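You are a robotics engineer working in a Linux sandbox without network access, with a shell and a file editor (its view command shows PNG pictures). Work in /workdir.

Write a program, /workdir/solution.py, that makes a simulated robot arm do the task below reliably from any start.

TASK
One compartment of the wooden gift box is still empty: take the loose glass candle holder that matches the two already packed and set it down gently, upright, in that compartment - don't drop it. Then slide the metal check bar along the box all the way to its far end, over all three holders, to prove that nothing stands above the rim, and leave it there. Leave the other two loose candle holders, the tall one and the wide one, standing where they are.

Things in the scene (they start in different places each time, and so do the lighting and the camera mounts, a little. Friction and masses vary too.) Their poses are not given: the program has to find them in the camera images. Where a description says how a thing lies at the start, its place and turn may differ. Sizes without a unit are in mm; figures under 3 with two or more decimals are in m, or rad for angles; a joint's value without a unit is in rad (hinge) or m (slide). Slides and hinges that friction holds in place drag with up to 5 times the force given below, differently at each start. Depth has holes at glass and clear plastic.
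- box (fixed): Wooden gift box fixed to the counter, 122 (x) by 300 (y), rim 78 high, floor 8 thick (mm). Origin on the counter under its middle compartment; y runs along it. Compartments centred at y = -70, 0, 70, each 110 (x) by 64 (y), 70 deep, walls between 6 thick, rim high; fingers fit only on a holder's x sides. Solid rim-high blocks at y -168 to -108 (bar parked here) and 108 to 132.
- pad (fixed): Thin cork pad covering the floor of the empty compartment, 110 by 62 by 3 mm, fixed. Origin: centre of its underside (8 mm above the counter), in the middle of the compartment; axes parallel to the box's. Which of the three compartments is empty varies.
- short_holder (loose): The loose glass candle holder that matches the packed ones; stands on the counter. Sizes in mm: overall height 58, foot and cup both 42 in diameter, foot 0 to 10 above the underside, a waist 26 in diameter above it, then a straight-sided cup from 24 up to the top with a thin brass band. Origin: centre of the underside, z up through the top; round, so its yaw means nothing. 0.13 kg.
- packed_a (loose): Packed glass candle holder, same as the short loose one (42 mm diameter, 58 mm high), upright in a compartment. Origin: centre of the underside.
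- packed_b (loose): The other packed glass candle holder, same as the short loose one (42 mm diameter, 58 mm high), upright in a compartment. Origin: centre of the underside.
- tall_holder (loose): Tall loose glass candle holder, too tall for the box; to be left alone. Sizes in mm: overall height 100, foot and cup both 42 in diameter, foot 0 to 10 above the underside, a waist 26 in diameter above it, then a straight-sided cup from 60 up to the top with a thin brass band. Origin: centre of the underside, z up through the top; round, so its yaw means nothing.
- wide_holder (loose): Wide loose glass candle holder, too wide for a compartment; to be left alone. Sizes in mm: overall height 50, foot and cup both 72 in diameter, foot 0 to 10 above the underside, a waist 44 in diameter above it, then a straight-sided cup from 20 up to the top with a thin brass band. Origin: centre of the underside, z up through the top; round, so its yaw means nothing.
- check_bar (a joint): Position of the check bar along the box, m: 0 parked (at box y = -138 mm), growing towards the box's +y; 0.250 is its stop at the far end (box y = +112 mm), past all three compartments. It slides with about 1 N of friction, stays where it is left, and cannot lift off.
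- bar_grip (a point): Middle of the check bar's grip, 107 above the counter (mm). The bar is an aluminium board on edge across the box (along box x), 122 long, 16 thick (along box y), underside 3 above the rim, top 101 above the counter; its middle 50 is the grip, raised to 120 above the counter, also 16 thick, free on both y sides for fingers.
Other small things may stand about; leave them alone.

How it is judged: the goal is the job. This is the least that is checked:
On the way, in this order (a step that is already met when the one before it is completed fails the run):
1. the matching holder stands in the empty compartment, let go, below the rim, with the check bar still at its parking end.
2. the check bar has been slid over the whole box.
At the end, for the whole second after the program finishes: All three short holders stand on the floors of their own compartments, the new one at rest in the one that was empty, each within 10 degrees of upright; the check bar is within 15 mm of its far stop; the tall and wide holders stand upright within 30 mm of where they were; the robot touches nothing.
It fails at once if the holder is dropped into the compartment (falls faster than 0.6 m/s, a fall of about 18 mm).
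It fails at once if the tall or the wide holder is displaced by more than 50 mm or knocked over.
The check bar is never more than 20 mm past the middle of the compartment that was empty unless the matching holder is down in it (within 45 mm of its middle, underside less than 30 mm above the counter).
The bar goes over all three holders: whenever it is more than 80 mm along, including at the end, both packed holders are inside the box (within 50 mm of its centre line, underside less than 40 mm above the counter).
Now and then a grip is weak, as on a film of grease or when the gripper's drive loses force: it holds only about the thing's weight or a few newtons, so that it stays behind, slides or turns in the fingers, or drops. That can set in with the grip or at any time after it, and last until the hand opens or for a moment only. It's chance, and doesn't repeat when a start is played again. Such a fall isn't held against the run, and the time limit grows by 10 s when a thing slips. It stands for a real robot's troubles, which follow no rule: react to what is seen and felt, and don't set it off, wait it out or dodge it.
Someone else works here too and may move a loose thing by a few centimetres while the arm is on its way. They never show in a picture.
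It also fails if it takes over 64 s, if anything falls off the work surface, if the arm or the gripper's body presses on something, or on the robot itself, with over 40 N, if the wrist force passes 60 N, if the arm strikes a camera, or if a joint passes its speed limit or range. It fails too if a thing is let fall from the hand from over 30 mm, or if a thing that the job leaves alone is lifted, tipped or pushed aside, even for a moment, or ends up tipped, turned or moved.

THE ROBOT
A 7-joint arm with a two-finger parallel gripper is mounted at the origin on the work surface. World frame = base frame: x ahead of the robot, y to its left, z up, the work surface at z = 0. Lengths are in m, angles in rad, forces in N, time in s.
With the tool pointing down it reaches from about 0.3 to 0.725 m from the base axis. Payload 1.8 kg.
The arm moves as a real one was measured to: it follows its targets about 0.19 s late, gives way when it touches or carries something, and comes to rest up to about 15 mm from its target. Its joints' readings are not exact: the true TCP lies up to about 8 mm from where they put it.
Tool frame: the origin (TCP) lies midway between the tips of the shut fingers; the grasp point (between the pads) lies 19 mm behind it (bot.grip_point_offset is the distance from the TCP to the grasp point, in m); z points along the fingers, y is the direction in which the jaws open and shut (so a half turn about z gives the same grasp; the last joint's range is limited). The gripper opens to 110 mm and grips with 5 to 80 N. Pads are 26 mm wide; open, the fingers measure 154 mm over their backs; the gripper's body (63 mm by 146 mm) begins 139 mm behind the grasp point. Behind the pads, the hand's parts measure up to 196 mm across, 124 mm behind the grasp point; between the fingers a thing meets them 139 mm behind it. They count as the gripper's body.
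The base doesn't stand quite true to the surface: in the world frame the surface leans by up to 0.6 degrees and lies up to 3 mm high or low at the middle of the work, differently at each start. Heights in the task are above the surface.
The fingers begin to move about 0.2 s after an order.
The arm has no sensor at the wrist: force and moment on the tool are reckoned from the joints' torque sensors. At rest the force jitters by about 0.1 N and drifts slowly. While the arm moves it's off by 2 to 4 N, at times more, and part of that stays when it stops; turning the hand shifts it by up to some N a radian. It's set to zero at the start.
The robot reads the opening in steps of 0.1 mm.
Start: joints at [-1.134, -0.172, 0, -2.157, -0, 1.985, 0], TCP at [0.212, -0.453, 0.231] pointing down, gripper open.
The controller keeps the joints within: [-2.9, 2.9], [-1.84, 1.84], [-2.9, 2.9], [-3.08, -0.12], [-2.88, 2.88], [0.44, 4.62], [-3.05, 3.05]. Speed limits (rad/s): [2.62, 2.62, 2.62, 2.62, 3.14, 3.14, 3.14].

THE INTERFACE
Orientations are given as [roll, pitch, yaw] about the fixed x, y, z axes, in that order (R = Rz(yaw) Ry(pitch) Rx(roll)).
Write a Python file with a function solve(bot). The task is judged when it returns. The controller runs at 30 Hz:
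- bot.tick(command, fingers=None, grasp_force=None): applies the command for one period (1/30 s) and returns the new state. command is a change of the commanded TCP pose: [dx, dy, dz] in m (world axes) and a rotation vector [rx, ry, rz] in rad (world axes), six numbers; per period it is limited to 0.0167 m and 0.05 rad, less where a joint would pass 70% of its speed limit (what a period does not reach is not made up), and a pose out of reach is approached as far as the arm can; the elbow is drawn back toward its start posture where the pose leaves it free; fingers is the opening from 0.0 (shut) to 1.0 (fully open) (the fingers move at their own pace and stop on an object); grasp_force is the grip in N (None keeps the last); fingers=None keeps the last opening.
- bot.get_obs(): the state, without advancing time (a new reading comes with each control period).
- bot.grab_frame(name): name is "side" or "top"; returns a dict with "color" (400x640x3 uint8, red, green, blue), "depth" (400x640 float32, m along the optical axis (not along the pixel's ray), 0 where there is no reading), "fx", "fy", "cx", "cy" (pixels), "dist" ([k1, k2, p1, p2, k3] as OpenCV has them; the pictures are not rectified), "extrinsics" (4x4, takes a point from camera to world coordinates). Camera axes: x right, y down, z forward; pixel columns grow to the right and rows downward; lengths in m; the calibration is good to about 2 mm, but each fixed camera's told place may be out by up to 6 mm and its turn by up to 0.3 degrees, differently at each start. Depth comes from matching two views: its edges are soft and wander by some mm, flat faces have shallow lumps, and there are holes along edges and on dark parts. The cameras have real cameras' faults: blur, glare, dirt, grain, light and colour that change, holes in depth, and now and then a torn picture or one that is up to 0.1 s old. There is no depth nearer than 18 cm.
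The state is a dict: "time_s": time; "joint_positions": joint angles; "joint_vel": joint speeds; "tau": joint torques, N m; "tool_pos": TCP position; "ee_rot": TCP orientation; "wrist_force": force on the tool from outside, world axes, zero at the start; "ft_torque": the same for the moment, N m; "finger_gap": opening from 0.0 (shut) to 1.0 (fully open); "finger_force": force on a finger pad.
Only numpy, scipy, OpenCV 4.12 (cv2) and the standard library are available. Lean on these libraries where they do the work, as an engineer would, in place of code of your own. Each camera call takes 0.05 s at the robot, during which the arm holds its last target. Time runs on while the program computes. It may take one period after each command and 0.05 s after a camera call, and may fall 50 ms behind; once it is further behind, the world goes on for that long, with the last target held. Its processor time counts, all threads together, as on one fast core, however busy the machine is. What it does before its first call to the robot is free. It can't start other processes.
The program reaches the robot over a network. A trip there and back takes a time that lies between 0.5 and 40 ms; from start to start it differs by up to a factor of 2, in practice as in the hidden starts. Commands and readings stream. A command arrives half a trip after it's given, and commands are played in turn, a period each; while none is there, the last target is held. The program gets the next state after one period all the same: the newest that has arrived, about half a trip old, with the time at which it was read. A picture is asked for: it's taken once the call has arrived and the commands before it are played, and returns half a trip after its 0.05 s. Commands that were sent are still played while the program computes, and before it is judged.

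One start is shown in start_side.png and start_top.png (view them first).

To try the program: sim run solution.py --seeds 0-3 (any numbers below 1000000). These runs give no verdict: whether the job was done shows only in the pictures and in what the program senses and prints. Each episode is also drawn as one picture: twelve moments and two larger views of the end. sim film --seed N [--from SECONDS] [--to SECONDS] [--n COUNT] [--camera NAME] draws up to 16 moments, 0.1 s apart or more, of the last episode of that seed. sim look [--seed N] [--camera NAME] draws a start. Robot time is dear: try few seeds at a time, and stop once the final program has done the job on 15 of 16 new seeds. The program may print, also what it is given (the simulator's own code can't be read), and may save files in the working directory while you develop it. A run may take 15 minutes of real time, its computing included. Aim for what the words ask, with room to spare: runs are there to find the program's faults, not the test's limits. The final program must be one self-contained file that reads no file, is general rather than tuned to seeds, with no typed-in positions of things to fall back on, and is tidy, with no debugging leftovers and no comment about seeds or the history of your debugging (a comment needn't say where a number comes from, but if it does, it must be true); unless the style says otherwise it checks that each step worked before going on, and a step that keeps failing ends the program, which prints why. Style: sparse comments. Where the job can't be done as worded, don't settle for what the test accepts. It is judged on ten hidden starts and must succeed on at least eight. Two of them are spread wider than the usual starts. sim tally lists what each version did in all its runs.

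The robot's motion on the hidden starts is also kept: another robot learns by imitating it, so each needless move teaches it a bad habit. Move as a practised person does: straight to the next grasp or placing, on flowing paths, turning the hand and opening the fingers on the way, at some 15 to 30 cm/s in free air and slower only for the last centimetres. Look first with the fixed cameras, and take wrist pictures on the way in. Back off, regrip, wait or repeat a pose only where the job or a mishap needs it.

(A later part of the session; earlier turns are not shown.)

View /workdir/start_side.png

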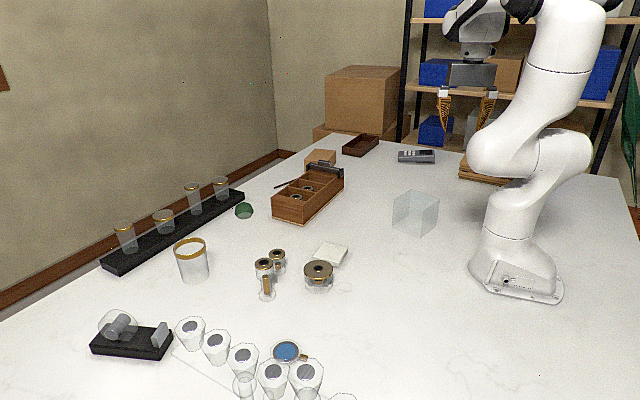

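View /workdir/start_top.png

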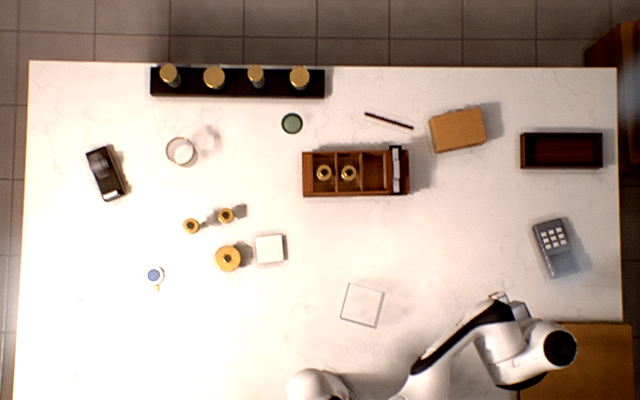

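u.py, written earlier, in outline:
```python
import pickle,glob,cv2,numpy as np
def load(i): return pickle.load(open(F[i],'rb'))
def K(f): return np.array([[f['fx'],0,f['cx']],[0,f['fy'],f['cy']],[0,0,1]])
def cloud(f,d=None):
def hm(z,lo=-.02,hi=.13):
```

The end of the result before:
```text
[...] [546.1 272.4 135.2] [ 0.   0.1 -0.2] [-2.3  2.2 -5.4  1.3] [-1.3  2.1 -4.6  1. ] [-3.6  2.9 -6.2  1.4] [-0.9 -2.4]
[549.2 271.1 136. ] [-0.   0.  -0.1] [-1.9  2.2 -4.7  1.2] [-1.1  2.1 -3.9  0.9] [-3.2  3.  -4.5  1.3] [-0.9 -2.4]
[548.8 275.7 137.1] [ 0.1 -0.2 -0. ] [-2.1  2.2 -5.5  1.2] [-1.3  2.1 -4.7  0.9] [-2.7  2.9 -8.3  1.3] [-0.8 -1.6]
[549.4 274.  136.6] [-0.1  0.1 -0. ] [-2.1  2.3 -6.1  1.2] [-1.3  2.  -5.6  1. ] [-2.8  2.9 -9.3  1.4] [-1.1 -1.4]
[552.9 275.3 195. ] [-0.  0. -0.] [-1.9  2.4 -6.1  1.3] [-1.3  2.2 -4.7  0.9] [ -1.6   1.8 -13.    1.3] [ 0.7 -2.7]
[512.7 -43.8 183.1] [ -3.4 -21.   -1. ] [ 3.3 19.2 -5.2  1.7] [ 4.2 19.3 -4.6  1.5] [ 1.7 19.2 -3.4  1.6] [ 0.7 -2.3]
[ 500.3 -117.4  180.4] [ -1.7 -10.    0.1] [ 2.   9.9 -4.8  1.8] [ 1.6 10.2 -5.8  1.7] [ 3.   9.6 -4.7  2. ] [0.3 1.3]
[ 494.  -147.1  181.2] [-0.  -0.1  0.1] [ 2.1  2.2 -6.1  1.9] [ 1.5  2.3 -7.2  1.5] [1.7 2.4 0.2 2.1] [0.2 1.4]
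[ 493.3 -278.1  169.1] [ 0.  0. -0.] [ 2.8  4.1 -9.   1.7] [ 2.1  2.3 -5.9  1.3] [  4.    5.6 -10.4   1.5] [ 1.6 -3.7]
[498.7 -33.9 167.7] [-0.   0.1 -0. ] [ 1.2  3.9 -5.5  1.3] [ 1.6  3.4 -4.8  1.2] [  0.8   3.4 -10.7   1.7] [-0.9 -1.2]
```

```bash
cd /workdir; cat > solution.py <<'E'
"""Pack the matching candle holder into the gift box, then slide the check bar over it.

Positions are in the side camera's frame with z measured from the counter ("scene").
That camera also sees the hand, which ties the scene to the arm's own readings.
"""
import cv2
import numpy as np
from scipy import optimize
from scipy.spatial.transform import Rotation

cv2.setNumThreads(1)

HZ, LAG, MAX_GAP = 30, 0.2, 0.110
RIM, PAD_TOP = 0.078, 0.011
SLOTS = (-0.070, 0.0, 0.070)
BAR_PARK, BAR_TRAVEL, BAR_TOP, BAR_THICK = -0.138, 0.250, 0.120, 0.016
HOLDER_H, HOLDER_R = 0.058, 0.021
GRIP_Z = 0.028  # fingertips above the holder's underside
PICK_GAP, RELEASE_GAP, BAR_GAP = 0.070, 0.052, 0.046
SPEED = 0.27
UP = np.array([0.0, 0.0, 1.0])


class Failure(Exception):
    """The job cannot be finished."""


class Mishap(Exception):
    """A step went wrong and may be tried again."""


# ---------------------------------------------------------------- geometry

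def cuboid(x, y, z):
    lo, hi = np.array([x, y, z]).T / 1000
    return [(lo + hi) / 2, (hi - lo) / 2]


BOX_PARTS = np.array(
    [cuboid((-61, 61), y, (0, 78)) for y in ((-168, -102), (-38, -32), (32, 38), (102, 132))]
    + [cuboid(x, (-168, 132), (0, 78)) for x in ((-61, -55), (55, 61))]
    + [cuboid((-61, 61), (-168, 132), (0, 8)),
       cuboid((-61, 61), (-146, -130), (81, 101)),
       cuboid((-25, 25), (-146, -130), (101, 120))])
HAND_BODY = np.array([cuboid((-25, 25), (-73, 73), (-228, -158))])


def signed_distance(excess):
    return np.linalg.norm(np.maximum(excess, 0), axis=-1) + np.minimum(excess.max(-1), 0)


def parts_distance(p, parts):
    return signed_distance(abs(p[:, None] - parts[:, 0]) - parts[:, 1]).min(1)


def hand_distance(q, gap):
    thick = np.interp(-q[:, 2], [0, 0.08], [0.004, 0.040])
    across = abs(abs(q[:, 1]) - (gap + thick) / 2) - thick / 2
    fingers = signed_distance(np.c_[abs(q[:, 0]) - 0.013, across, q[:, 2]])
    return np.where(q[:, 2] < -0.135, parts_distance(q, HAND_BODY), fingers)


def rot2(a):
    return np.array([[np.cos(a), -np.sin(a)], [np.sin(a), np.cos(a)]])


def to_box(p, box):
    return np.concatenate([(p[..., :2] - box[:2]) @ rot2(box[2]), p[..., 2:]], -1)


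def from_box(box, x, y, z):
    return np.r_[box[:2] + rot2(box[2]) @ [x, y], z]


def over_box(p, box, margin):
    q = to_box(p, box)
    return (abs(q[..., 0]) < 0.061 + margin) & (abs(q[..., 1] + 0.018) < 0.150 + margin)


def span(p, centre):
    return np.linalg.norm(p[..., :2] - centre[:2], axis=-1)


def thin(p, n):
    return p[::len(p) // n + 1]


def tool_rotation(yaw, tilt):
    return Rotation.from_euler("ZXY", [yaw, np.pi, tilt])


def wrist_yaws(yaw, at):
    """The equivalent yaws that keep the last joint within range."""
    return [y for y in yaw + np.pi * np.arange(-2, 3) if abs(np.arctan2(at[1], at[0]) - y) < 2.7]


# ---------------------------------------------------------------- perception

class Camera:
    def __init__(self, frame):
        self.K = np.array([[frame["fx"], 0, frame["cx"]], [0, frame["fy"], frame["cy"]], [0, 0, 1]])
        self.dist = np.asarray(frame["dist"], float)
        pose = np.asarray(frame["extrinsics"], float)
        self.R, self.origin = pose[:3, :3], pose[:3, 3]
        h, w = frame["depth"].shape
        uv = np.mgrid[:w, :h].T.reshape(-1, 1, 2).astype(np.float32)
        xy = cv2.undistortPoints(uv, self.K, self.dist).reshape(h, w, 2)
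        self.rays = np.dstack([xy, np.ones((h, w))]) @ self.R.T
        self.plane = np.zeros(3)

    def level(self, depth):
        p = self.origin + self.rays[::4, ::4] * depth[::4, ::4, None]
        p = p[(abs(p[..., 2]) < 0.03) & (abs(p[..., 0] - 0.5) < 0.3) & (abs(p[..., 1]) < 0.5)]
        A = np.c_[p[:, :2], np.ones(len(p))]
        keep = np.ones(len(p), bool)
        for tol in (0.015, 0.010, 0.008, 0.008):
            self.plane = np.linalg.lstsq(A[keep], p[keep, 2], rcond=None)[0]
            keep = abs(A @ self.plane - p[:, 2]) < tol

    def counter_z(self, p):
        return p[..., :2] @ self.plane[:2] + self.plane[2]

    def points(self, depth, window=np.s_[:, :]):
        p = self.origin + self.rays[window] * depth[window][..., None]
        p[..., 2] -= self.counter_z(p)
        return p

    def points_near(self, depth, centre, radius):
        local = (centre - self.origin) @ self.R
        u, v, _ = self.K @ local / local[2]
        r = 1.25 * self.K[0, 0] * radius / local[2]
        window = tuple(slice(max(int(c - r), 0), max(int(c + r), 0)) for c in (v, u))
        p = self.points(depth, window)[depth[window] > 0]
        return p[np.linalg.norm(p - centre, axis=1) < radius]


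def fuse(frames):
    """Median depth (NaN where never read) and the share of frames with a hole."""
    d = np.array([f["depth"] for f in frames])
    n = (d > 0).sum(0)
    d = np.sort(np.where(d > 0, d, np.inf), 0)
    middle = np.take_along_axis(d, np.array([np.maximum(n - 1, 0) // 2, n // 2]), 0).mean(0)
    return np.where(n > 0, middle, np.nan), (1 - n / len(d)).astype(np.float32)


def find_box(p):
    """Coarse (x, y, yaw) of the box, by matching its relief to a height map."""
    cell, n, corner, size = 0.004, 49, np.array([0.1, -0.7]), (200, 350)
    p = p[p[..., 2] < 0.14]
    ij = np.round((p[:, :2] - corner) / cell).astype(int)
    ok = ((ij >= 0) & (ij < size)).all(1)
    heights = np.zeros(size, np.float32)
    np.maximum.at(heights, tuple(ij[ok].T), p[ok, 2])
    heights = np.pad(cv2.pyrDown(heights), n // 2)
    xy = (np.mgrid[:2 * n - 1, :2 * n - 1].transpose(1, 2, 0) - (n - 1)) * cell
    inside = (abs(xy[:, :, None] - BOX_PARTS[:, 0, :2]) <= BOX_PARTS[:, 1, :2] + 0.002).all(-1)
    relief = cv2.pyrDown((inside * BOX_PARTS[:, :, 2].sum(1)).max(-1).astype(np.float32))
    best, pose = 0.5, None
    for deg in range(-180, 180, 5):
        turned = cv2.warpAffine(relief, cv2.getRotationMatrix2D((n // 2, n // 2), deg, 1), (n, n))
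        _, peak, _, (j, i) = cv2.minMaxLoc(cv2.matchTemplate(heights, turned, cv2.TM_CCORR))
        score = 2 * peak / (turned ** 2).sum() - 1
        if score > best:
            best, pose = score, np.r_[corner + 2 * cell * np.array([i, j]), np.radians(deg)]
    if pose is None:
        raise Mishap("the box was not found")
    return pose


def fit_box(p, box):
    p = p[(p[..., 2] > 0.025) & (p[..., 2] < 0.13)]
    for margin in (0.02, 0.008):
        q = to_box(p, box)
        contents = (abs(q[:, 0]) < 0.04) & (abs(q[:, 1:2] - SLOTS).min(1) < 0.022)
        wood = thin(p[over_box(p, box, margin) & ~contents], 800)
        if len(wood) < 100:
            raise Mishap("too little of the box is in view")
        box = optimize.least_squares(
            lambda v: parts_distance(to_box(wood, v), BOX_PARTS), box,
            loss="cauchy", f_scale=0.004, x_scale=[1, 1, 8], max_nfev=12, ftol=1e-4).x
    return box


def find_standing(cam, p, holes):
    """Tops of the narrow holders, which from above are raised discs in a ring of depth holes."""
    metre = cam.K[0, 0] / (cam.origin[2] - HOLDER_H)
    radius = np.hypot(*np.mgrid[-15:16, -15:16]) / metre

    def ring_mean(image, r0, r1):
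        kernel = ((radius >= r0) & (radius <= r1)).astype(np.float32)
        return cv2.filter2D(image, -1, kernel / kernel.sum())

    raised = (p[..., 2] > 0.03) & (p[..., 2] < 0.125)
    score = ring_mean(raised.astype(np.float32), 0, 0.010) * ring_mean(holes, 0.014, 0.019)
    _, _, _, centres = cv2.connectedComponentsWithStats((score > 0.7).astype(np.uint8))
    skirt = ring_mean(holes, 0.026, 0.033)
    tops = []
    for u, v in np.round(centres[1:]).astype(int):
        if min(u, v, p.shape[1] - 1 - u, p.shape[0] - 1 - v) >= 15 and skirt[v, u] < 0.7:
            window = np.s_[v - 15:v + 16, u - 15:u + 16]
            disc = p[window][raised[window] & (radius < 0.015)]
            tops.append(np.r_[disc[:, :2].mean(0), np.median(disc[:, 2])])
    return tops


def fit_top(p, eye):
    """Centre of a holder's top from the side: its middle disc and the near arc of its band."""
    if len(p) < 12:
        return None
    toward = (eye[:2] - p[0, :2]) / span(eye, p[0])

    def misfit(centre):
        d = p[:, :2] - centre[..., None, :]
        r = np.linalg.norm(d, axis=-1)
        band = np.where(d @ toward > 0, abs(r - HOLDER_R), 1.0)
        return np.minimum(np.maximum(r - 0.009, 0), band)

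    seeds = thin(p, 80)[:, :2]
    centre = max(seeds, key=lambda c: (span(p, c) < 0.02).sum())
    for step in (0.003, 0.001):
        grid = centre + step * np.mgrid[-6:7, -6:7].reshape(2, -1).T
        centre = grid[np.exp(-(misfit(grid) / 0.004) ** 2).sum(1).argmax()]
    good = misfit(centre) < 0.004
    on_disc = good & (span(p, centre) < 0.014)
    if on_disc.sum() < 6 or (good & ~on_disc).sum() < 5:
        return None
    return np.r_[centre, np.median(p[on_disc, 2])]


def fit_hand(p, tcp, R, gap):
    """How far the hand in the points lies from the given pose, or None if it is not clear."""
    q = (p - tcp) @ R
    shift = np.zeros(3)
    for margin in (0.02, 0.008):
        r = q - shift
        modelled = (r[:, 2] > -0.11) | (r[:, 2] < -0.16) & ((r[:, 2] > -0.21) | (abs(r[:, 1]) > 0.045))
        hand = q[modelled & (r[:, 2] < -0.04) & (abs(hand_distance(r, gap)) < margin)]
        if len(hand) < 200:
            return None
        hand = thin(hand, 500)
        fit = optimize.least_squares(lambda s: hand_distance(hand - s, gap), shift,
                                     loss="cauchy", f_scale=0.003, x_scale=0.01, max_nfev=7)
        shift = fit.x
    return R @ shift if np.median(abs(fit.fun)) < 0.003 and np.linalg.norm(shift) < 0.025 else None


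# ---------------------------------------------------------------- motion

class Arm:
    """Plays overlapping smooth strokes in (x, y, z, yaw, tilt) and trims the arm's tracking error."""

    def __init__(self, bot):
        self.bot = bot
        self.states = [bot.get_obs()]
        self.ref = np.r_[self.pos, self.state["ee_rot"][2], 0.0]
        self.refs = [np.r_[self.time, self.ref]]
        self.plan = np.zeros((0, 5))
        self.sent = self.ref[:3].copy(), tool_rotation(*self.ref[3:])
        self.trim, self.turn_trim = np.zeros(3), np.zeros(3)
        self.trim_axes = np.ones(3)
        self.fingers, self.squeeze = None, None

    state = property(lambda self: self.states[-1])
    time = property(lambda self: self.state["time_s"])
    pos = property(lambda self: np.array(self.state["tool_pos"]))
    gap = property(lambda self: self.state["finger_gap"] * MAX_GAP)
    goal = property(lambda self: self.ref + self.plan.sum(0))
    left = property(lambda self: len(self.plan) / HZ)

    def force(self, n=3):
        return np.mean([s["wrist_force"] for s in self.states[-n:]], 0)

    def pos_at(self, t):
        recent = self.states[-12:]
        times = [s["time_s"] for s in recent]
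        return np.array([np.interp(t, times, c) for c in zip(*(s["tool_pos"] for s in recent))])

    def jaws(self, gap, squeeze=None):
        self.fingers, self.squeeze = gap / MAX_GAP, squeeze

    def stroke(self, delta, seconds, ramp, delay=0.0, bow=None):
        ramp = max(round(ramp * HZ), 1)
        steps = np.convolve(np.ones(max(round(seconds * HZ), 1)), np.hanning(ramp + 2)[1:-1])
        steps /= steps.sum()
        moves = np.outer(steps, np.pad(delta, (0, 5 - len(delta))))
        if bow is not None:
            s = np.r_[0, np.cumsum(steps)]
            moves[:, :3] += np.outer(np.diff(4 * s * (1 - s)), bow)
        start = max(round(delay * HZ), 0)
        self.plan = np.pad(self.plan, ((0, max(start + len(moves) - len(self.plan), 0)), (0, 0)))
        self.plan[start:start + len(moves)] += moves

    def move(self, pos, yaw=None, tilt=None, speed=SPEED, ramp=0.5, overlap=0.0, bow=None):
        """Queue a move that begins `overlap` seconds before the queued ones end."""
        goal = self.goal
        delta = np.r_[pos, goal[3] if yaw is None else yaw, goal[4] if tilt is None else tilt] - goal
        seconds = max(np.linalg.norm(delta[:3]) / speed, np.linalg.norm(delta[3:]) / 1.3)
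        self.stroke(delta, seconds, ramp, self.left - overlap, bow)

    def halt(self, ramp=0.1):
        n = round(ramp * HZ)
        self.plan = np.outer(np.linspace(1, 0, n + 2)[1:-1], self.plan[:1].sum(0))

    def tick(self):
        self.ref, self.plan = self.ref + self.plan[:1].sum(0), self.plan[1:]
        self.refs = self.refs[-20:] + [np.r_[self.time, self.ref]]
        past = np.array(self.refs)
        due = np.array([np.interp(self.time - LAG - 1 / HZ, past[:, 0], c) for c in past[:, 1:].T])
        twist = tool_rotation(*due[3:]) * Rotation.from_euler("xyz", self.state["ee_rot"]).inv()
        self.trim = np.clip(self.trim + 2.2 / HZ * self.trim_axes * (due[:3] - self.pos), -0.03, 0.03)
        self.turn_trim = np.clip(self.turn_trim + 1.0 / HZ * self.trim_axes.min() * twist.as_rotvec(), -0.08, 0.08)
        pos, rot = self.sent
        target = Rotation.from_rotvec(self.turn_trim) * tool_rotation(*self.ref[3:])
        step, turn = self.ref[:3] + self.trim - pos, (target * rot.inv()).as_rotvec()
        step *= min(1, 0.016 / (np.linalg.norm(step) + 1e-9))
        turn *= min(1, 0.049 / (np.linalg.norm(turn) + 1e-9))
        self.sent = pos + step, Rotation.from_rotvec(turn) * rot
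        self.states.append(self.bot.tick(np.r_[step, turn], self.fingers, self.squeeze))

    def run(self, left=0.0, until=None):
        """Play until `left` seconds remain (if negative, that long after the end); True if `until` held."""
        for _ in range(len(self.plan) - round(left * HZ)):
            self.tick()
            if until and until():
                return True
        return False

    def grab(self, name):
        frame = self.bot.grab_frame(name)
        self.states.append(self.bot.get_obs())
        return frame


# ---------------------------------------------------------------- the job

class Job:
    def __init__(self, bot):
        self.arm = Arm(bot)
        self.sightings = []

    def say(self, text):
        print(f"{self.arm.time:5.1f} s  {text}")

    # ---- looking

    def survey(self):
        tops, sides = zip(*[(self.arm.grab("top"), self.arm.grab("side")) for _ in range(3)])
        self.top, self.side = Camera(tops[0]), Camera(sides[0])
        depth, holes = fuse(tops)
        side_depth, _ = fuse(sides)
        self.top.level(depth)
        self.side.level(side_depth)
        p = self.top.points(depth)
        from_top = fit_box(p, find_box(p))
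        self.box = fit_box(self.side.points(side_depth), from_top)
        self.top_shift = np.r_[self.box[:2] - from_top[:2], 0]
        if np.linalg.norm(self.top_shift) > 0.035:
            raise Mishap("the cameras disagree about the box")
        self.box[2] = (self.box[2] + from_top[2]) / 2
        q = to_box(p[p[..., 2] > -0.02], from_top)
        filled = [np.mean(q[(abs(q[:, 0]) < 0.04) & (abs(q[:, 1] - y) < 0.014), 2] > 0.045) for y in SLOTS]
        if not (min(filled) < 0.06 and np.median(filled) > 0.12):
            raise Mishap("no single empty compartment was seen")
        self.slot = SLOTS[np.argmin(filled)]
        self.sight_hand(side_depth)
        self.find_holder(depth, holes)

    def find_holder(self, depth, holes):
        p = self.top.points(depth) + self.top_shift
        loose = [t for t in find_standing(self.top, p, holes)
                 if abs(t[2] - HOLDER_H) < 0.014 and not over_box(t, self.box, 0) and 0.25 < span(t, 0 * UP) < 0.8]
        if not loose:
            raise Mishap("no short holder stands on the counter")
        self.holder = min(loose, key=lambda t: abs(t[2] - HOLDER_H)) * [1, 1, 0]
        glass = cv2.morphologyEx((holes > 0.9).astype(np.uint8), cv2.MORPH_OPEN, np.ones((2, 2))) > 0
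        rays = self.top.rays[glass]
        glass = self.top.origin + self.top_shift + rays * (0.05 - self.top.origin[2]) / rays[:, 2:]
        raised = cv2.morphologyEx((p[..., 2] > 0.018).astype(np.uint8), cv2.MORPH_OPEN, np.ones((2, 2))) > 0
        things = np.vstack([p[raised & (p[..., 2] < 0.15)], glass])
        self.things = things[span(things, self.holder) > 0.036]

    def sight_hand(self, depth):
        arm = self.arm
        taken = arm.time - 0.05
        tcp = arm.pos_at(taken)
        velocity = (arm.pos - arm.pos_at(taken - 0.05)) / 0.1
        R = Rotation.from_euler("xyz", arm.state["ee_rot"]).as_matrix()
        expected = self.to_scene(tcp)
        p = self.side.points_near(depth, expected - 0.12 * R[:, 2], 0.16)
        shift = fit_hand(p, expected, R, arm.gap)
        if shift is None:
            return expected
        seen = expected + shift
        self.sightings.append((tcp, seen + UP * self.side.counter_z(seen) - tcp, velocity))
        return seen

    def look(self):
        depth = self.arm.grab("side")["depth"]
        return depth, self.sight_hand(depth)

    def offset(self, at):
        """Camera minus arm coordinates: a weighted median that favours near and slow sightings."""
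        if not self.sightings:
            return np.zeros(3)
        where, offsets, velocity = map(np.array, zip(*self.sightings))
        doubt = 0.002 ** 2 + (0.02 * np.linalg.norm(where - at, axis=1))[:, None] ** 2 + (0.03 * velocity) ** 2
        return np.quantile(offsets, 0.5, axis=0, weights=1 / doubt, method="inverted_cdf")

    def to_arm(self, p):
        return p + UP * self.side.counter_z(p) - self.offset(p)

    def to_scene(self, p):
        return p - UP * self.side.counter_z(p) + self.offset(p)

    def spot_holder(self, depth, near, radius=0.09):
        p = self.side.points_near(depth, near * [1, 1, 0] + UP * HOLDER_H, radius)
        p = p[(abs(p[:, 2] - HOLDER_H) < 0.0065) & ~over_box(p, self.box, 0.012)]
        top = fit_top(p, self.side.origin)
        if top is None or top[2] < HOLDER_H - 0.004 or (span(self.things, top) < 0.015).sum() > 10:
            return None
        return top * [1, 1, 0]

    # ---- planning

    def place_yaw(self):
        at = from_box(self.box, 0, self.slot, 0)
        return min(wrist_yaws(self.box[2] - np.pi / 2, at), key=lambda y: abs(y - self.arm.goal[3]))

    def pick_yaw(self):
        near = self.things[span(self.things, self.holder) < 0.12]
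        thick = np.interp(near[:, 2] - GRIP_Z, [0.04, 0.08], [0.022, 0.040])
        preferred = self.place_yaw()

        def cost(yaw):
            q = abs((near[:, :2] - self.holder[:2]) @ rot2(yaw))
            room = signed_distance(np.c_[q[:, 0] - 0.013, q[:, 1] - PICK_GAP / 2 - thick]).min(initial=1)
            return abs(yaw - preferred) + 150 * max(0.018 - room, 0)

        options = [y for a in np.radians(np.arange(0, 180, 10)) for y in wrist_yaws(preferred + a, self.holder)]
        return min(options, key=cost)

    def tallest(self, a, b, width):
        way = (b - a)[:2]
        along = np.clip((self.things[:, :2] - a[:2]) @ way / (way @ way + 1e-9), 0, 1)
        beside = np.linalg.norm(self.things[:, :2] - a[:2] - np.outer(along, way), axis=1) < width
        return np.sort(np.r_[np.zeros(8), self.things[beside, 2]])[-8]

    def steer(self, target, seconds=0.3):
        """Bend the queued strokes so that they end at the target."""
        self.arm.stroke(self.to_arm(target) - self.arm.goal[:3], seconds / 2, seconds / 2)

    # ---- steps

    def pick(self):
        arm = self.arm
        hover = 0.145
        start, above = arm.goal[:3], self.to_arm(self.holder + UP * hover)
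        middle = (start + above) * [0.5, 0.5, 0]
        bow = middle * max(0.36 / np.linalg.norm(middle) - 1, 0)
        arm.jaws(PICK_GAP, 30)
        arm.move(above, self.pick_yaw(), 0, ramp=0.7, overlap=0.3, bow=bow)
        arm.run(0.75)
        self.track_holder(hover, 0.7)
        arm.run(0.35)
        arm.move(self.to_arm(self.holder + UP * GRIP_Z), speed=0.15, ramp=0.6, overlap=0.35)
        for left in (1.1, 0.85, 0.6):
            arm.run(left)
            if self.track_holder(GRIP_Z, 0.3):
                break
        rest = arm.force(8)
        bumped = lambda: (arm.force() - rest)[2] > 6
        if arm.run(-0.05, bumped):
            raise Mishap("the fingers met something on the way down")
        self.say(f"DBG holder {self.holder*1e3} off {self.offset(self.holder)*1e3} err {(self.to_scene(arm.pos)-self.holder)*1e3} yaw {arm.ref[3]:.2f}")
        arm.jaws(0, 30)
        arm.run(-0.25)
        self.look()
        arm.run(-0.8, lambda: arm.state["finger_force"] > 15)
        self.say(f"DBG gap {arm.gap*1e3:.1f} err {(self.to_scene(arm.pos)-self.holder)*1e3}")
        if abs(arm.gap - 2 * HOLDER_R) > 0.005:
            raise Mishap("the fingers did not close on the holder")
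        self.grip_z = self.to_scene(arm.pos)[2]

    def track_holder(self, height, seconds):
        """Aim anew from a side picture; True if the holder had been moved."""
        arm = self.arm
        depth, _ = self.look()
        seen = self.spot_holder(depth, self.holder)
        moved = seen is not None and span(seen, self.holder) > 0.010
        self.say(f"DBG seen {None if seen is None else (seen-self.holder)*1e3} dist {span(self.to_scene(arm.pos),self.holder)*1e3:.0f} z {arm.pos[2]*1e3:.0f} off {self.offset(self.holder)*1e3}")
        if seen is not None:
            self.holder = seen if moved else (self.holder + 2 * seen) / 3
        if not moved:
            self.steer(self.holder + UP * height, seconds)
            return False
        self.say("the holder has been moved")
        if height == GRIP_Z:
            arm.halt(0.15)
            over = self.to_arm(self.holder)
            over[2] = max(arm.goal[2], over[2] + max(self.tallest(arm.pos, over, 0.08), HOLDER_H) + 0.015)
            arm.move(over, self.pick_yaw(), ramp=0.3, overlap=0.15)
            arm.move(self.to_arm(self.holder + UP * GRIP_Z), speed=0.12, overlap=0.15)
        else:
            arm.move(self.to_arm(self.holder + UP * height), self.pick_yaw(), ramp=0.5, overlap=arm.left)
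        return True

    def check_grip(self):
        if self.arm.gap < 2 * HOLDER_R - 0.008:
            raise Mishap("the holder slipped out of the fingers")

    def carry(self):
        arm = self.arm
        slot = from_box(self.box, 0, self.slot, 0)
        height = max(self.tallest(self.holder, slot, 0.05), RIM) + self.grip_z + 0.025
        arm.move(self.to_arm(self.holder + UP * height), speed=0.2, ramp=0.4)
        arm.move(self.to_arm(slot + UP * (RIM + self.grip_z + 0.025)), self.place_yaw(), ramp=0.6, overlap=0.4)
        arm.run(0.4, self.check_grip)
        self.look()
        self.steer(slot + UP * (RIM + self.grip_z + 0.025), 0.4)
        arm.run(0.1, self.check_grip)

    def place(self):
        arm = self.arm
        seat = from_box(self.box, 0, self.slot, PAD_TOP + self.grip_z)
        arm.move(self.to_arm(seat + UP * 0.008), speed=0.10, overlap=0.1)
        for left in (1.2, 1.0):
            arm.run(left, self.check_grip)
            self.look()
            self.steer(seat + UP * 0.008)
        rest = arm.force(8)

        def touched():
            self.check_grip()
            return (arm.force() - rest)[2] > 4

        arm.move(self.to_arm(seat - UP * 0.012), speed=0.025, ramp=0.2, overlap=0.3)
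        hit = arm.run(0.8, touched)
        arm.trim_axes[2] = 0
        hit = hit or arm.run(-0.3, touched)
        arm.halt(0)
        self.say(f"DBG hit {hit} err {(to_box(self.to_scene(arm.pos),self.box)-to_box(seat,self.box))*1e3} off {self.offset(seat)*1e3}")
        above = self.to_scene(arm.pos)[2] - seat[2]
        if not hit or above > 0.03:
            raise Failure("the holder did not reach the floor")
        arm.stroke(UP * (arm.pos[2] - arm.ref[2] - 0.001), 0.1, 0.1)
        arm.jaws(RELEASE_GAP)
        arm.run(-0.6, lambda: arm.gap > RELEASE_GAP - 0.004)
        arm.trim_axes[2] = 1

    def slide_bar(self):
        arm = self.arm
        here = self.to_scene(arm.goal[:3])
        grip = from_box(self.box, 0, BAR_PARK, 0.096)
        yaw = min(wrist_yaws(self.box[2], grip), key=lambda y: abs(y - arm.goal[3]) + 0.3 * abs(y))
        clear = BAR_TOP + 0.022
        arm.move(self.to_arm(np.r_[here[:2], clear]), speed=0.18, ramp=0.4)
        arm.move(self.to_arm(np.r_[grip[:2], clear]), yaw, ramp=0.4, overlap=0.35)
        arm.run(arm.left - 0.9)
        self.look()
        arm.jaws(BAR_GAP)
        arm.move(self.to_arm(grip), speed=0.12, ramp=0.4, overlap=0.15)
        arm.run(0.4)
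        self.look()
        self.steer(grip)
        arm.run()
        arm.jaws(0, 12)
        arm.run(-1.0, lambda: arm.state["finger_force"] > 6)
        self.say(f"DBG bar gap {arm.gap*1e3:.1f} {to_box(self.to_scene(arm.pos),self.box)*1e3}")
        along = np.r_[rot2(self.box[2])[:, 1], 0]
        arm.trim_axes[:] = 0
        rest = arm.force(5)
        arm.move(self.to_arm(grip + along * (BAR_TRAVEL - 0.01)), speed=0.2)
        arm.move(self.to_arm(grip + along * (BAR_TRAVEL + 0.03)), speed=0.04, ramp=0.2, overlap=0.3)
        stopped = arm.run(-0.3, lambda: (rest - arm.force()) @ along > 13)
        arm.halt(0)
        self.say(f"DBG bar stop {stopped} {to_box(self.to_scene(arm.pos),self.box)*1e3}")
        arm.stroke(arm.pos - arm.ref[:3] - arm.trim, 0.15, 0.15)
        arm.jaws(BAR_GAP)
        arm.run(-0.5, lambda: arm.gap > 0.03)
        arm.move(arm.goal[:3] + UP * 0.07, speed=0.2, ramp=0.4)
        arm.run(-0.2)
        self.look()

    def run(self):
        self.survey()
        self.say(f"DBG box {self.box} slot {self.slot} shift {self.top_shift*1e3}")
        self.pick()
        self.carry()
        self.place()
        self.slide_bar()


def solve(bot):
    job = Job(bot)
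    try:
        job.run()
        job.say("done")
    except (Failure, Mishap) as why:
        job.say(f"stopped: {why}")
E
cat > wrap.txt <<'E'

np.set_printoptions(precision=1, suppress=True, linewidth=200)
import pickle, os, time as _t, traceback
class _Rec:
    def __init__(s,b): s.b=b; s.L=[]; s.F=[]; s.grip_point_offset=b.grip_point_offset; s.job=None
    def get_obs(s): return s.b.get_obs()
    def tick(s,c,f=None,g=None):
        o=s.b.tick(c,f,g); a=s.job.arm; s.L.append((o,a.ref.copy(),a.trim.copy(),f)); return o
    def grab_frame(s,n):
        f=s.b.grab_frame(n); s.F.append((n,f,s.b.get_obs())); return f
def solve(bot):
    r=_Rec(bot); job=r.job=Job(r)
    try:
        job.run(); job.say("done")
    except (Failure, Mishap) as why:
        job.say(f"stopped: {why}")
    except Exception:
        print(traceback.format_exc())
    finally:
        name='/workdir/log/r%d_%d.pkl'%(_t.time()%1e6,os.getpid()); print(name)
        pickle.dump(dict(L=r.L,F=r.F,box=getattr(job,'box',0),slot=getattr(job,'slot',0),sight=job.sightings),open(name,'wb'))
E
cat > pl.py <<'E'
from u import *
import sys
D=pickle.load(open(sys.argv[1],'rb')); L=D['L']
t=np.array([l[0]['time_s'] for l in L]); g=lambda k:np.array([l[0][k] for l in L]); p=g('tool_pos'); c=np.array([l[1] for l in L])
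dl=np.array([np.interp(t-.2,t,c[:,k]) for k in range(5)]).T
v=np.gradient(p,t,axis=0)
plot([('z',t,p[:,2]),('vel',t,np.c_[v,np.linalg.norm(v,axis=1)]),('err',t,1e3*(p-dl[:,:3])),('trim',t,1e3*np.array([l[2] for l in L])),('F',t,g('wrist_force')),('gap,ff',t,np.c_[g('finger_gap')*110,g('finger_force')]),('dt',t[1:],np.diff(t))],H=200)
E
cat solution.py wrap.txt > dev.py; sim run dev.py --seeds 0
```

```text
seed 0: ran (18.92 s, 0.38 s of it while the program computed)
  peaks (forces smoothed over 0.04 s; joint_speed as a share of its limit): {'wrist_N': 12.02, 'joint_speed': 0.49}
  printed:
      0.4 s  DBG box [ 0.5 -0.2 -0.2] slot 0.0 shift [-5.3 -0.2  0. ]
      3.3 s  DBG seen [-0.8  0.6  0. ] dist 147 z 163 off [ 0.4  2.4 -5.3]
      4.0 s  DBG seen [-0.8 -0.7  0. ] dist 3 z 144 off [-0.6  3.3 -6.2]
      4.3 s  DBG seen [ 2.2 -1.   0. ] dist 3 z 132 off [-2.   2.5 -6.2]
      4.7 s  DBG seen [-5.2  1.8  0. ] dist 4 z 103 off [-1.1  3.  -6.4]
      5.3 s  DBG holder [661.5 112.4   0. ] off [-1.1  3.  -6.4] err [ 0.1 -2.  25.4] yaw -1.79
      5.7 s  DBG gap 39.4 err [ 3.3 -1.  24.3]
      9.9 s  DBG hit True err [ 1.4 -0.  -0.5] off [ 1.2  2.4 -5.3]
     13.4 s  DBG bar gap 15.1 [  -1.8 -139.4   93. ]
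     16.3 s  DBG bar stop False [ -2.  109.2  92.9]
     17.5 s  done
    /workdir/log/r214461_7374.pkl
seed 0 drawn, picture: /workdir/pics/film_14_0.png
1 run
```

```bash
cd /workdir; python3 pl.py log/r214461_7374.pkl
```

View /workdir/m.png

View /workdir/pics/film_14_0.png

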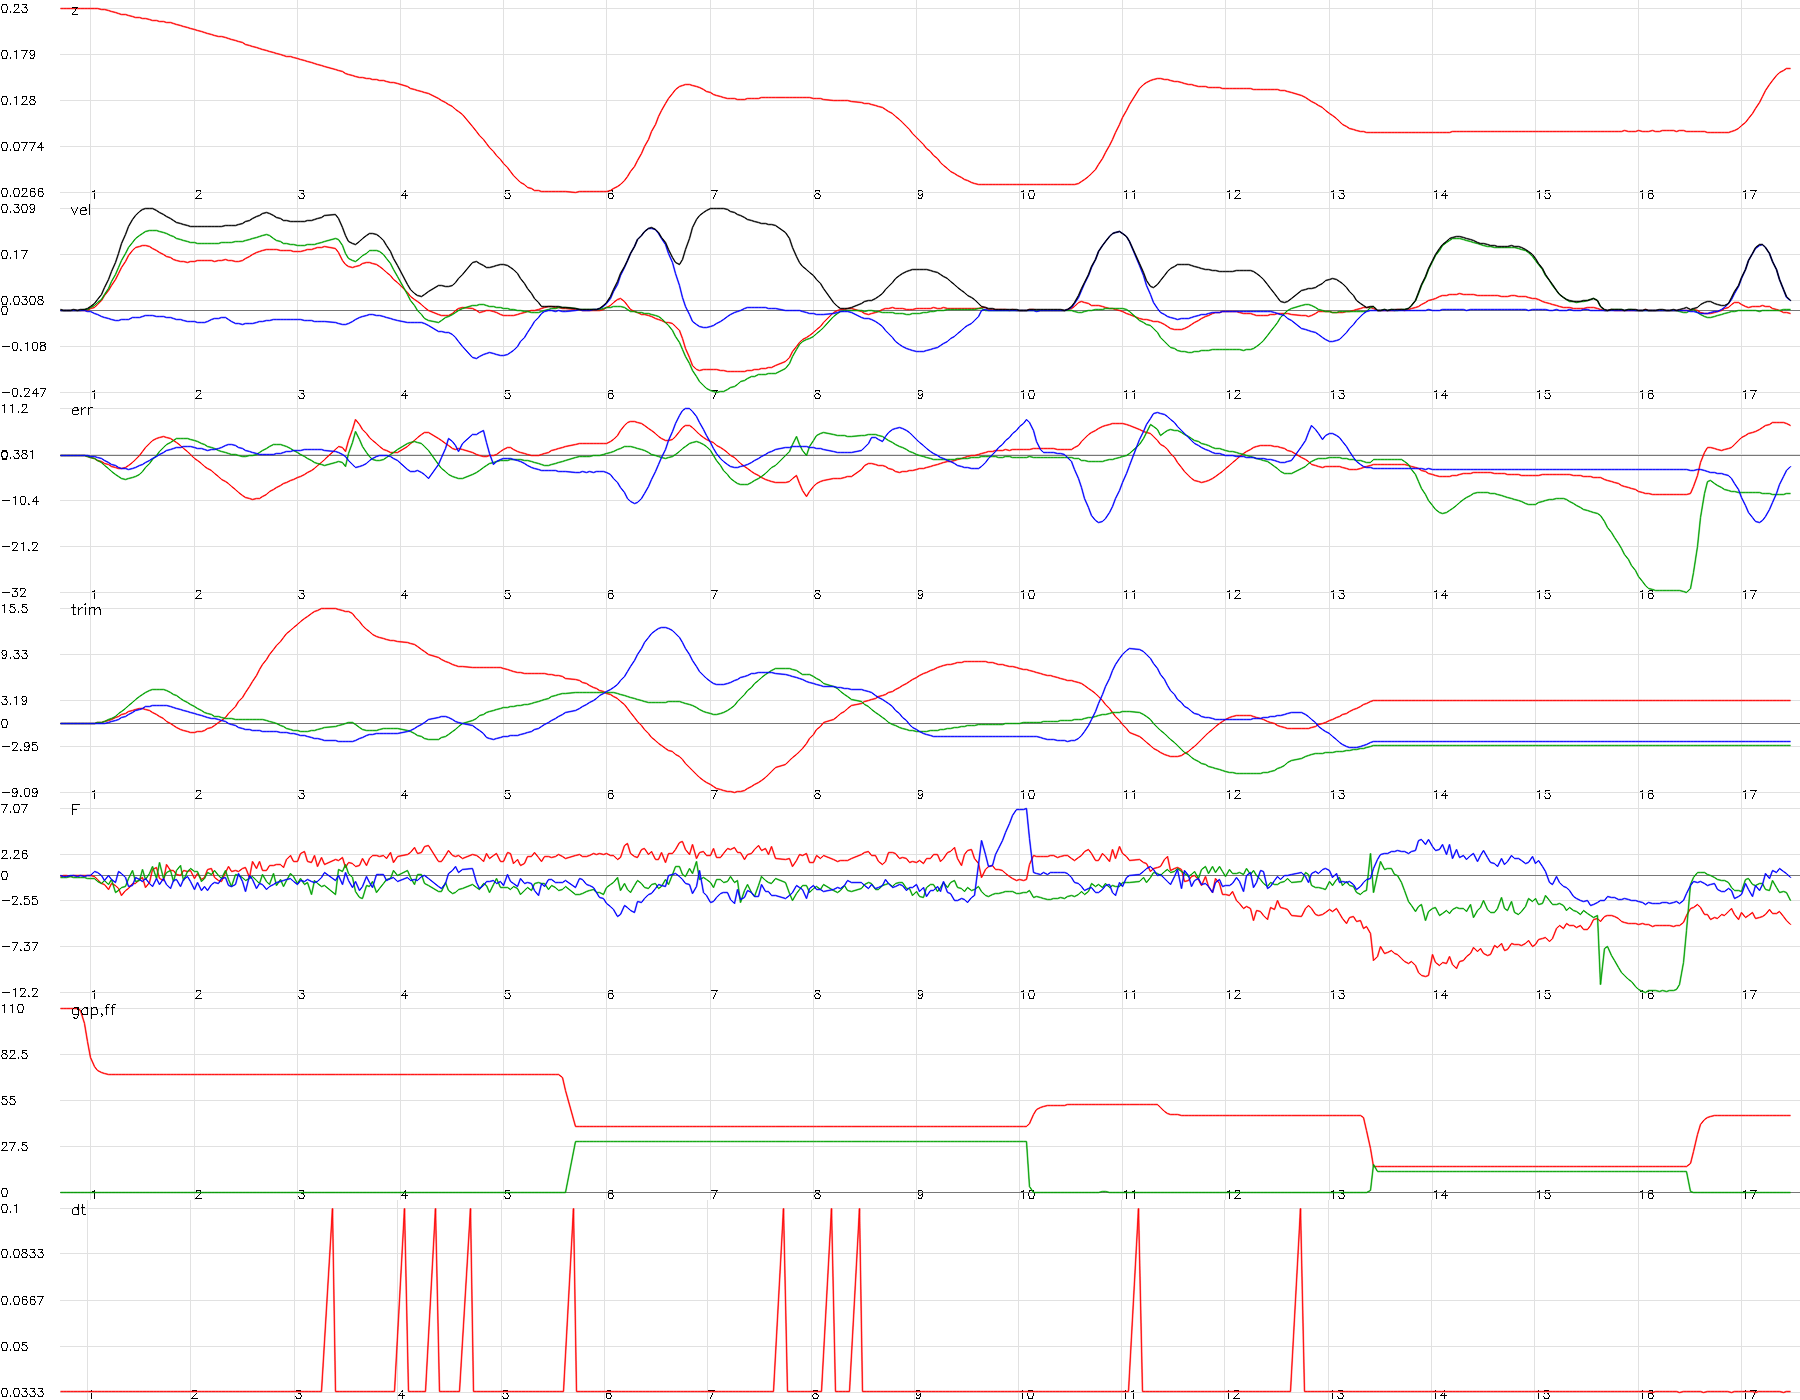

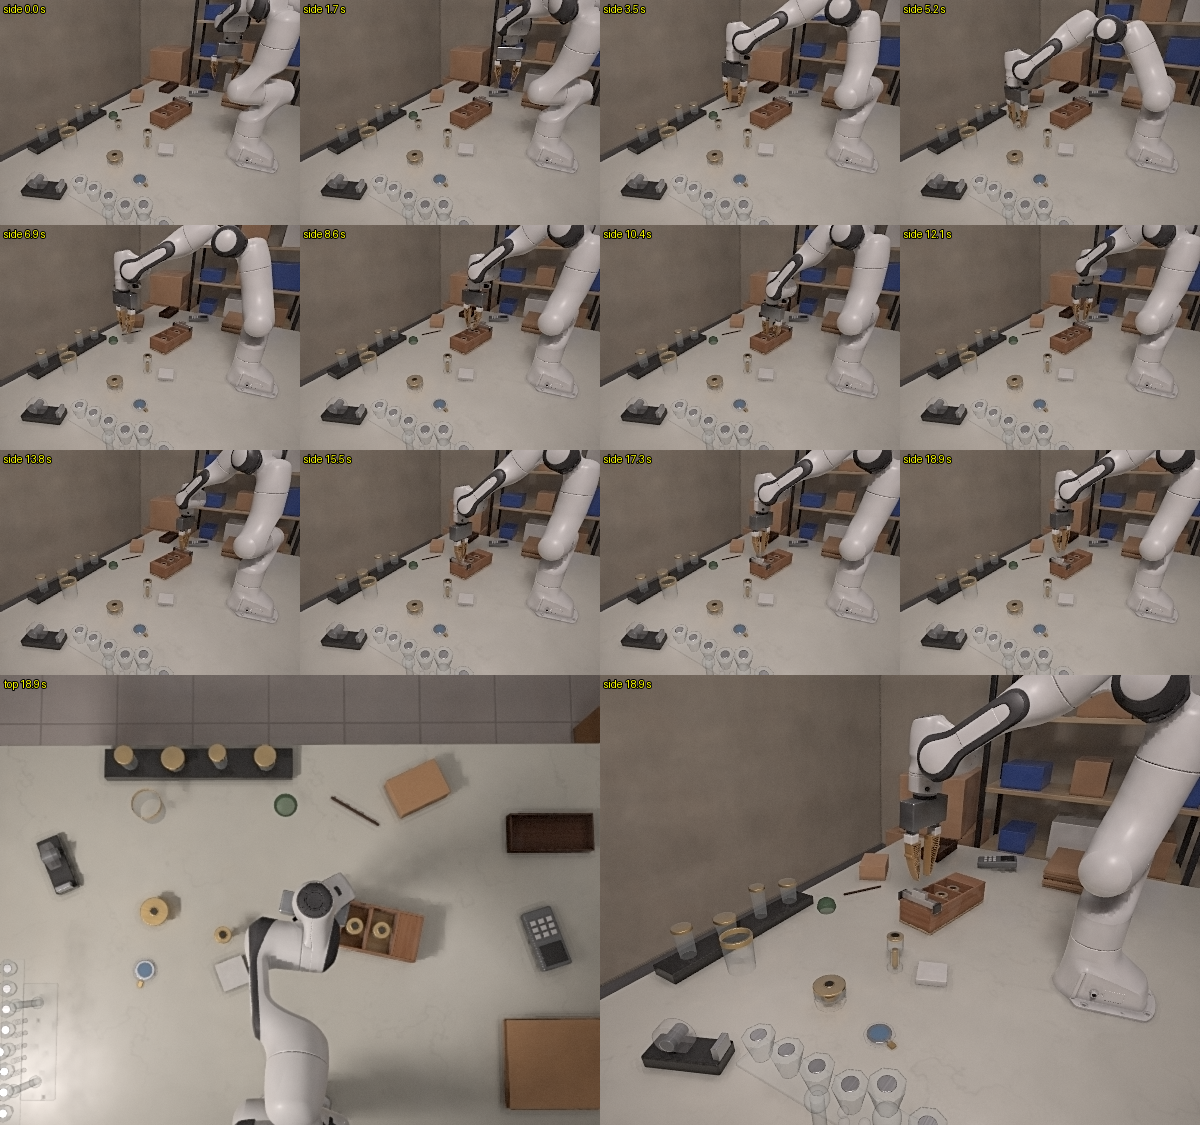

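```bash
cd /workdir; python3 - <<'E'
s=open('solution.py').read()
def rep(a,b):
    global s
    assert s.count(a)==1,a
    s=s.replace(a,b)
rep("HZ, LAG, MAX_GAP = 30, 0.2, 0.110","HZ, MAX_GAP = 30, 0.110\nLAGS = (0.24, 0.24, 0.28, 0.26, 0.26)")
rep("np.interp(self.time - LAG - 1 / HZ, past[:, 0], c) for c in past[:, 1:].T]","np.interp(self.time - lag + 1 / HZ, past[:, 0], c) for lag, c in zip(LAGS, past[:, 1:].T)]")
rep("""        arm.run(0.35)
        arm.move(self.to_arm(self.holder + UP * GRIP_Z), speed=0.15, ramp=0.6, overlap=0.35)
        for left in (1.1, 0.85, 0.6):""","""        arm.run(0.5)
        arm.move(self.to_arm(self.holder + UP * GRIP_Z), speed=0.15, ramp=0.6, overlap=0.5)
        for left in (0.95, 0.65):""")
rep("""        if arm.run(-0.05, bumped):""","""        if arm.run(0, bumped):""")
rep("""        arm.run(0.4, self.check_grip)
        self.look()
        self.steer(slot + UP * (RIM + self.grip_z + 0.025), 0.4)
        arm.run(0.1, self.check_grip)
""","""        arm.run(0.35, self.check_grip)
        self.look()
        self.steer(slot + UP * (RIM + self.grip_z + 0.025), 0.4)
""")
rep("speed=0.10, overlap=0.1)\n        for left in (1.2, 1.0):","speed=0.10, overlap=0.35)\n        for left in (0.95,):")
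rep("(BAR_TRAVEL - 0.01)), speed=0.2)","(BAR_TRAVEL - 0.005)), speed=0.2)")
rep("(BAR_TRAVEL + 0.03)), speed=0.04, ramp=0.2, overlap=0.3)","(BAR_TRAVEL + 0.06)), speed=0.05, ramp=0.2, overlap=0.25)")
rep("stopped = arm.run(-0.3, lambda: (rest - arm.force()) @ along > 13)","arm.run(arm.left - 0.6)\n        stopped = arm.run(-0.3, lambda: (arm.pos - arm.pos_at(arm.time - 0.15)) @ along < 0.001 and (rest - arm.force()) @ along > 5)")
open('solution.py','w').write(s)
E
cat solution.py wrap.txt > dev.py; sim run dev.py --seeds 1-6
```

```text
seed 1: ran (18.97 s, 0.29 s of it while the program computed)
  peaks (forces smoothed over 0.04 s; joint_speed as a share of its limit): {'wrist_N': 10.02, 'joint_speed': 0.5}
  printed:
      0.4 s  DBG box [ 0.6 -0.2  0.2] slot 0.07 shift [  6.4 -13.5   0. ]
      4.1 s  DBG seen [2.7 1.8 0. ] dist 131 z 159 off [-0.1  0.4 -1.1]
      4.8 s  DBG seen [-0.2  0.7  0. ] dist 5 z 134 off [-1.2  0.7 -2.2]
      5.2 s  DBG seen [1.8 1.  0. ] dist 2 z 102 off [-1.8 -1.3 -2.1]
      5.8 s  DBG holder [546.8 418.7   0. ] off [-1.8 -1.3 -2.1] err [ 1.6 -0.6 29.1] yaw -1.38
      6.2 s  DBG gap 39.4 err [ 2.3  3.5 24. ]
     10.6 s  DBG hit True err [ 0.7 -0.1  0.8] off [ 1.7 -0.3 -0.2]
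     14.1 s  DBG bar gap 15.1 [   2.1 -137.1   94.3]
     16.4 s  DBG bar stop True [  2.5 109.5  95.9]
     17.7 s  done
    /workdir/log/r214511_8553.pkl
seed 2: ran (19.76 s, 0.3 s of it while the program computed)
  peaks (forces smoothed over 0.04 s; joint_speed as a share of its limit): {'wrist_N': 12.23, 'joint_speed': 0.46}; upsets: ['short_holder was moved 19 mm at 4.3 s']
  printed:
      0.3 s  DBG box [ 0.5 -0.  -0.2] slot -0.07 shift [-3.8  3.4  0. ]
      4.2 s  DBG seen [-0.7  1.3  0. ] dist 137 z 167 off [1.5 7.5 2.5]
      4.9 s  DBG seen [17.6 -8.8  0. ] dist 3 z 137 off [0.5 5.6 2.9]
      4.9 s  the holder has been moved
      6.3 s  DBG holder [527.4 449.5   0. ] off [0.5 5.6 2.9] err [-1.4 -0.6 30.3] yaw -1.75
      6.6 s  DBG gap 39.4 err [ 1.7  1.2 25.9]
     11.3 s  DBG hit True err [ 1.  -1.   0.3] off [3.2 6.6 2.8]
     14.8 s  DBG bar gap 15.2 [  -0.8 -139.    94.3]
     17.2 s  DBG bar stop True [  1.6 109.3  94.5]
     18.5 s  done
    /workdir/log/r214511_8554.pkl
seed 3: ran (18.85 s, 0.35 s of it while the program computed)
  peaks (forces smoothed over 0.04 s; joint_speed as a share of its limit): {'wrist_N': 9.18, 'joint_speed': 0.44}; upsets: ['short_holder was moved 25 mm at 3.1 s']
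  printed:
      0.4 s  DBG box [ 0.6 -0.2  0. ] slot -0.07 shift [-3.8 11.3  0. ]
      3.4 s  DBG seen [-11.1  18.6   0. ] dist 153 z 154 off [-0.8  6.5  6. ]
      3.4 s  the holder has been moved
      4.1 s  DBG seen [0.2 0.9 0. ] dist 4 z 136 off [-2.4  6.7  5.3]
      4.5 s  DBG seen [ 1.3 -2.1  0. ] dist 9 z 108 off [-1.7  5.5  5.3]
      5.1 s  DBG holder [357.2 298.9   0. ] off [-1.7  5.5  5.3] err [-2.1  1.3 29.4] yaw -1.55
      5.5 s  DBG gap 39.4 err [-2.3  1.7 24.2]
     10.4 s  DBG hit True err [ 0.8  1.3 -1.2] off [0.3 8.2 6. ]
     14.0 s  DBG bar gap 15.2 [   0.6 -136.7   93.3]
     16.2 s  DBG bar stop True [ -0.4 109.9  94. ]
     17.5 s  done
    /workdir/log/r214511_8555.pkl
seed 4: ran (16.76 s, 0.36 s of it while the program computed)
  peaks (forces smoothed over 0.04 s; joint_speed as a share of its limit): {'wrist_N': 7.58, 'joint_speed': 0.53}
  printed:
      0.4 s  DBG box [ 0.5 -0.2 -0.2] slot 0.07 shift [ 1.3 -7.   0. ]
      3.0 s  DBG seen [-1.  -1.1  0. ] dist 138 z 166 off [ 0.8  0.1 -3.3]
      3.8 s  DBG seen [-1.3  1.8  0. ] dist 4 z 142 off [-1.9  0.2 -3.2]
      4.1 s  DBG seen [1.2 5.4 0. ] dist 9 z 109 off [-1.8  0.  -3.2]
      4.8 s  DBG holder [524.  99.   0.] off [-1.8  0.  -3.2] err [-0.4  2.3 29.5] yaw -1.76
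      5.1 s  DBG gap 39.4 err [ 0.8 -0.2 24.3]
      8.6 s  DBG hit True err [1.2 1.4 0. ] off [-0.3 -0.2 -4.5]
     12.1 s  DBG bar gap 15.1 [   0.4 -137.3   94.1]
     14.1 s  DBG bar stop True [ -1.3 109.5  93.8]
     15.4 s  done
    /workdir/log/r214509_8559.pkl
seed 5: ran (17.08 s, 0.26 s of it while the program computed)
  peaks (forces smoothed over 0.04 s; joint_speed as a share of its limit): {'wrist_N': 8.36, 'joint_speed': 0.5}
  printed:
      0.4 s  DBG box [ 0.5  0.  -0.1] slot 0.0 shift [ 1.3 -0.7  0. ]
      3.6 s  DBG seen [-1.9  3.6  0. ] dist 132 z 163 off [0.3 3.1 0.5]
      4.3 s  DBG seen [-0.9 -0.7  0. ] dist 4 z 137 off [-1.6  3.9  0.1]
      4.6 s  DBG seen [ 0.5 -1.6  0. ] dist 2 z 104 off [-2.1  2.7  0.5]
      5.3 s  DBG holder [663.6 192.8   0. ] off [-2.1  2.7  0.5] err [ 1.3 -1.7 29.2] yaw -1.68
      5.6 s  DBG gap 39.4 err [ 2.4  1.5 23.6]
      8.9 s  DBG hit True err [-0.5  0.8  0.4] off [-0.4  2.2 -0.1]
     12.4 s  DBG bar gap 15.1 [   2.1 -138.1   93.4]
     14.5 s  DBG bar stop True [  1.1 109.8  93.3]
     15.8 s  done
    /workdir/log/r214529_10319.pkl
seed 6: ran (18.82 s, 0.25 s of it while the program computed)
  peaks (forces smoothed over 0.04 s; joint_speed as a share of its limit): {'wrist_N': 12.27, 'joint_speed': 0.45}
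  printed:
      0.4 s  DBG box [ 0.4 -0.2 -0.1] slot -0.07 shift [-0.4  5.4  0. ]
      3.6 s  DBG seen [ 0.9 -0.3  0. ] dist 139 z 164 off [-2.1  5.8  5.3]
      4.3 s  DBG seen [-0.6  1.2  0. ] dist 5 z 140 off [-3.7  5.1  6.1]
      4.6 s  DBG seen [ 0.1 -1.1  0. ] dist 10 z 106 off [-2.3  5.4  5.6]
      5.3 s  DBG holder [483.8 308.8   0. ] off [-2.3  5.4  5.6] err [-0.8  1.1 30.4] yaw -1.63
      5.7 s  DBG gap 39.4 err [ 2.2 -0.6 24.4]
     10.4 s  DBG hit True err [ 0.3 -0.3  0.4] off [-0.1  4.3  4.5]
     14.0 s  DBG bar gap 15.3 [  -1. -138.   94.]
     16.3 s  DBG bar stop True [  1.4 109.6  93.5]
     17.5 s  done
    /workdir/log/r214533_10481.pkl
seed 1 drawn, picture: /workdir/pics/film_20_1.png
seed 2 drawn, picture: /workdir/pics/film_20_2.png
seed 3 drawn, picture: /workdir/pics/film_20_3.png
seed 4 drawn, picture: /workdir/pics/film_20_4.png
seed 5 drawn, picture: /workdir/pics/film_20_5.png
seed 6 drawn, picture: /workdir/pics/film_20_6.png
6 run
```

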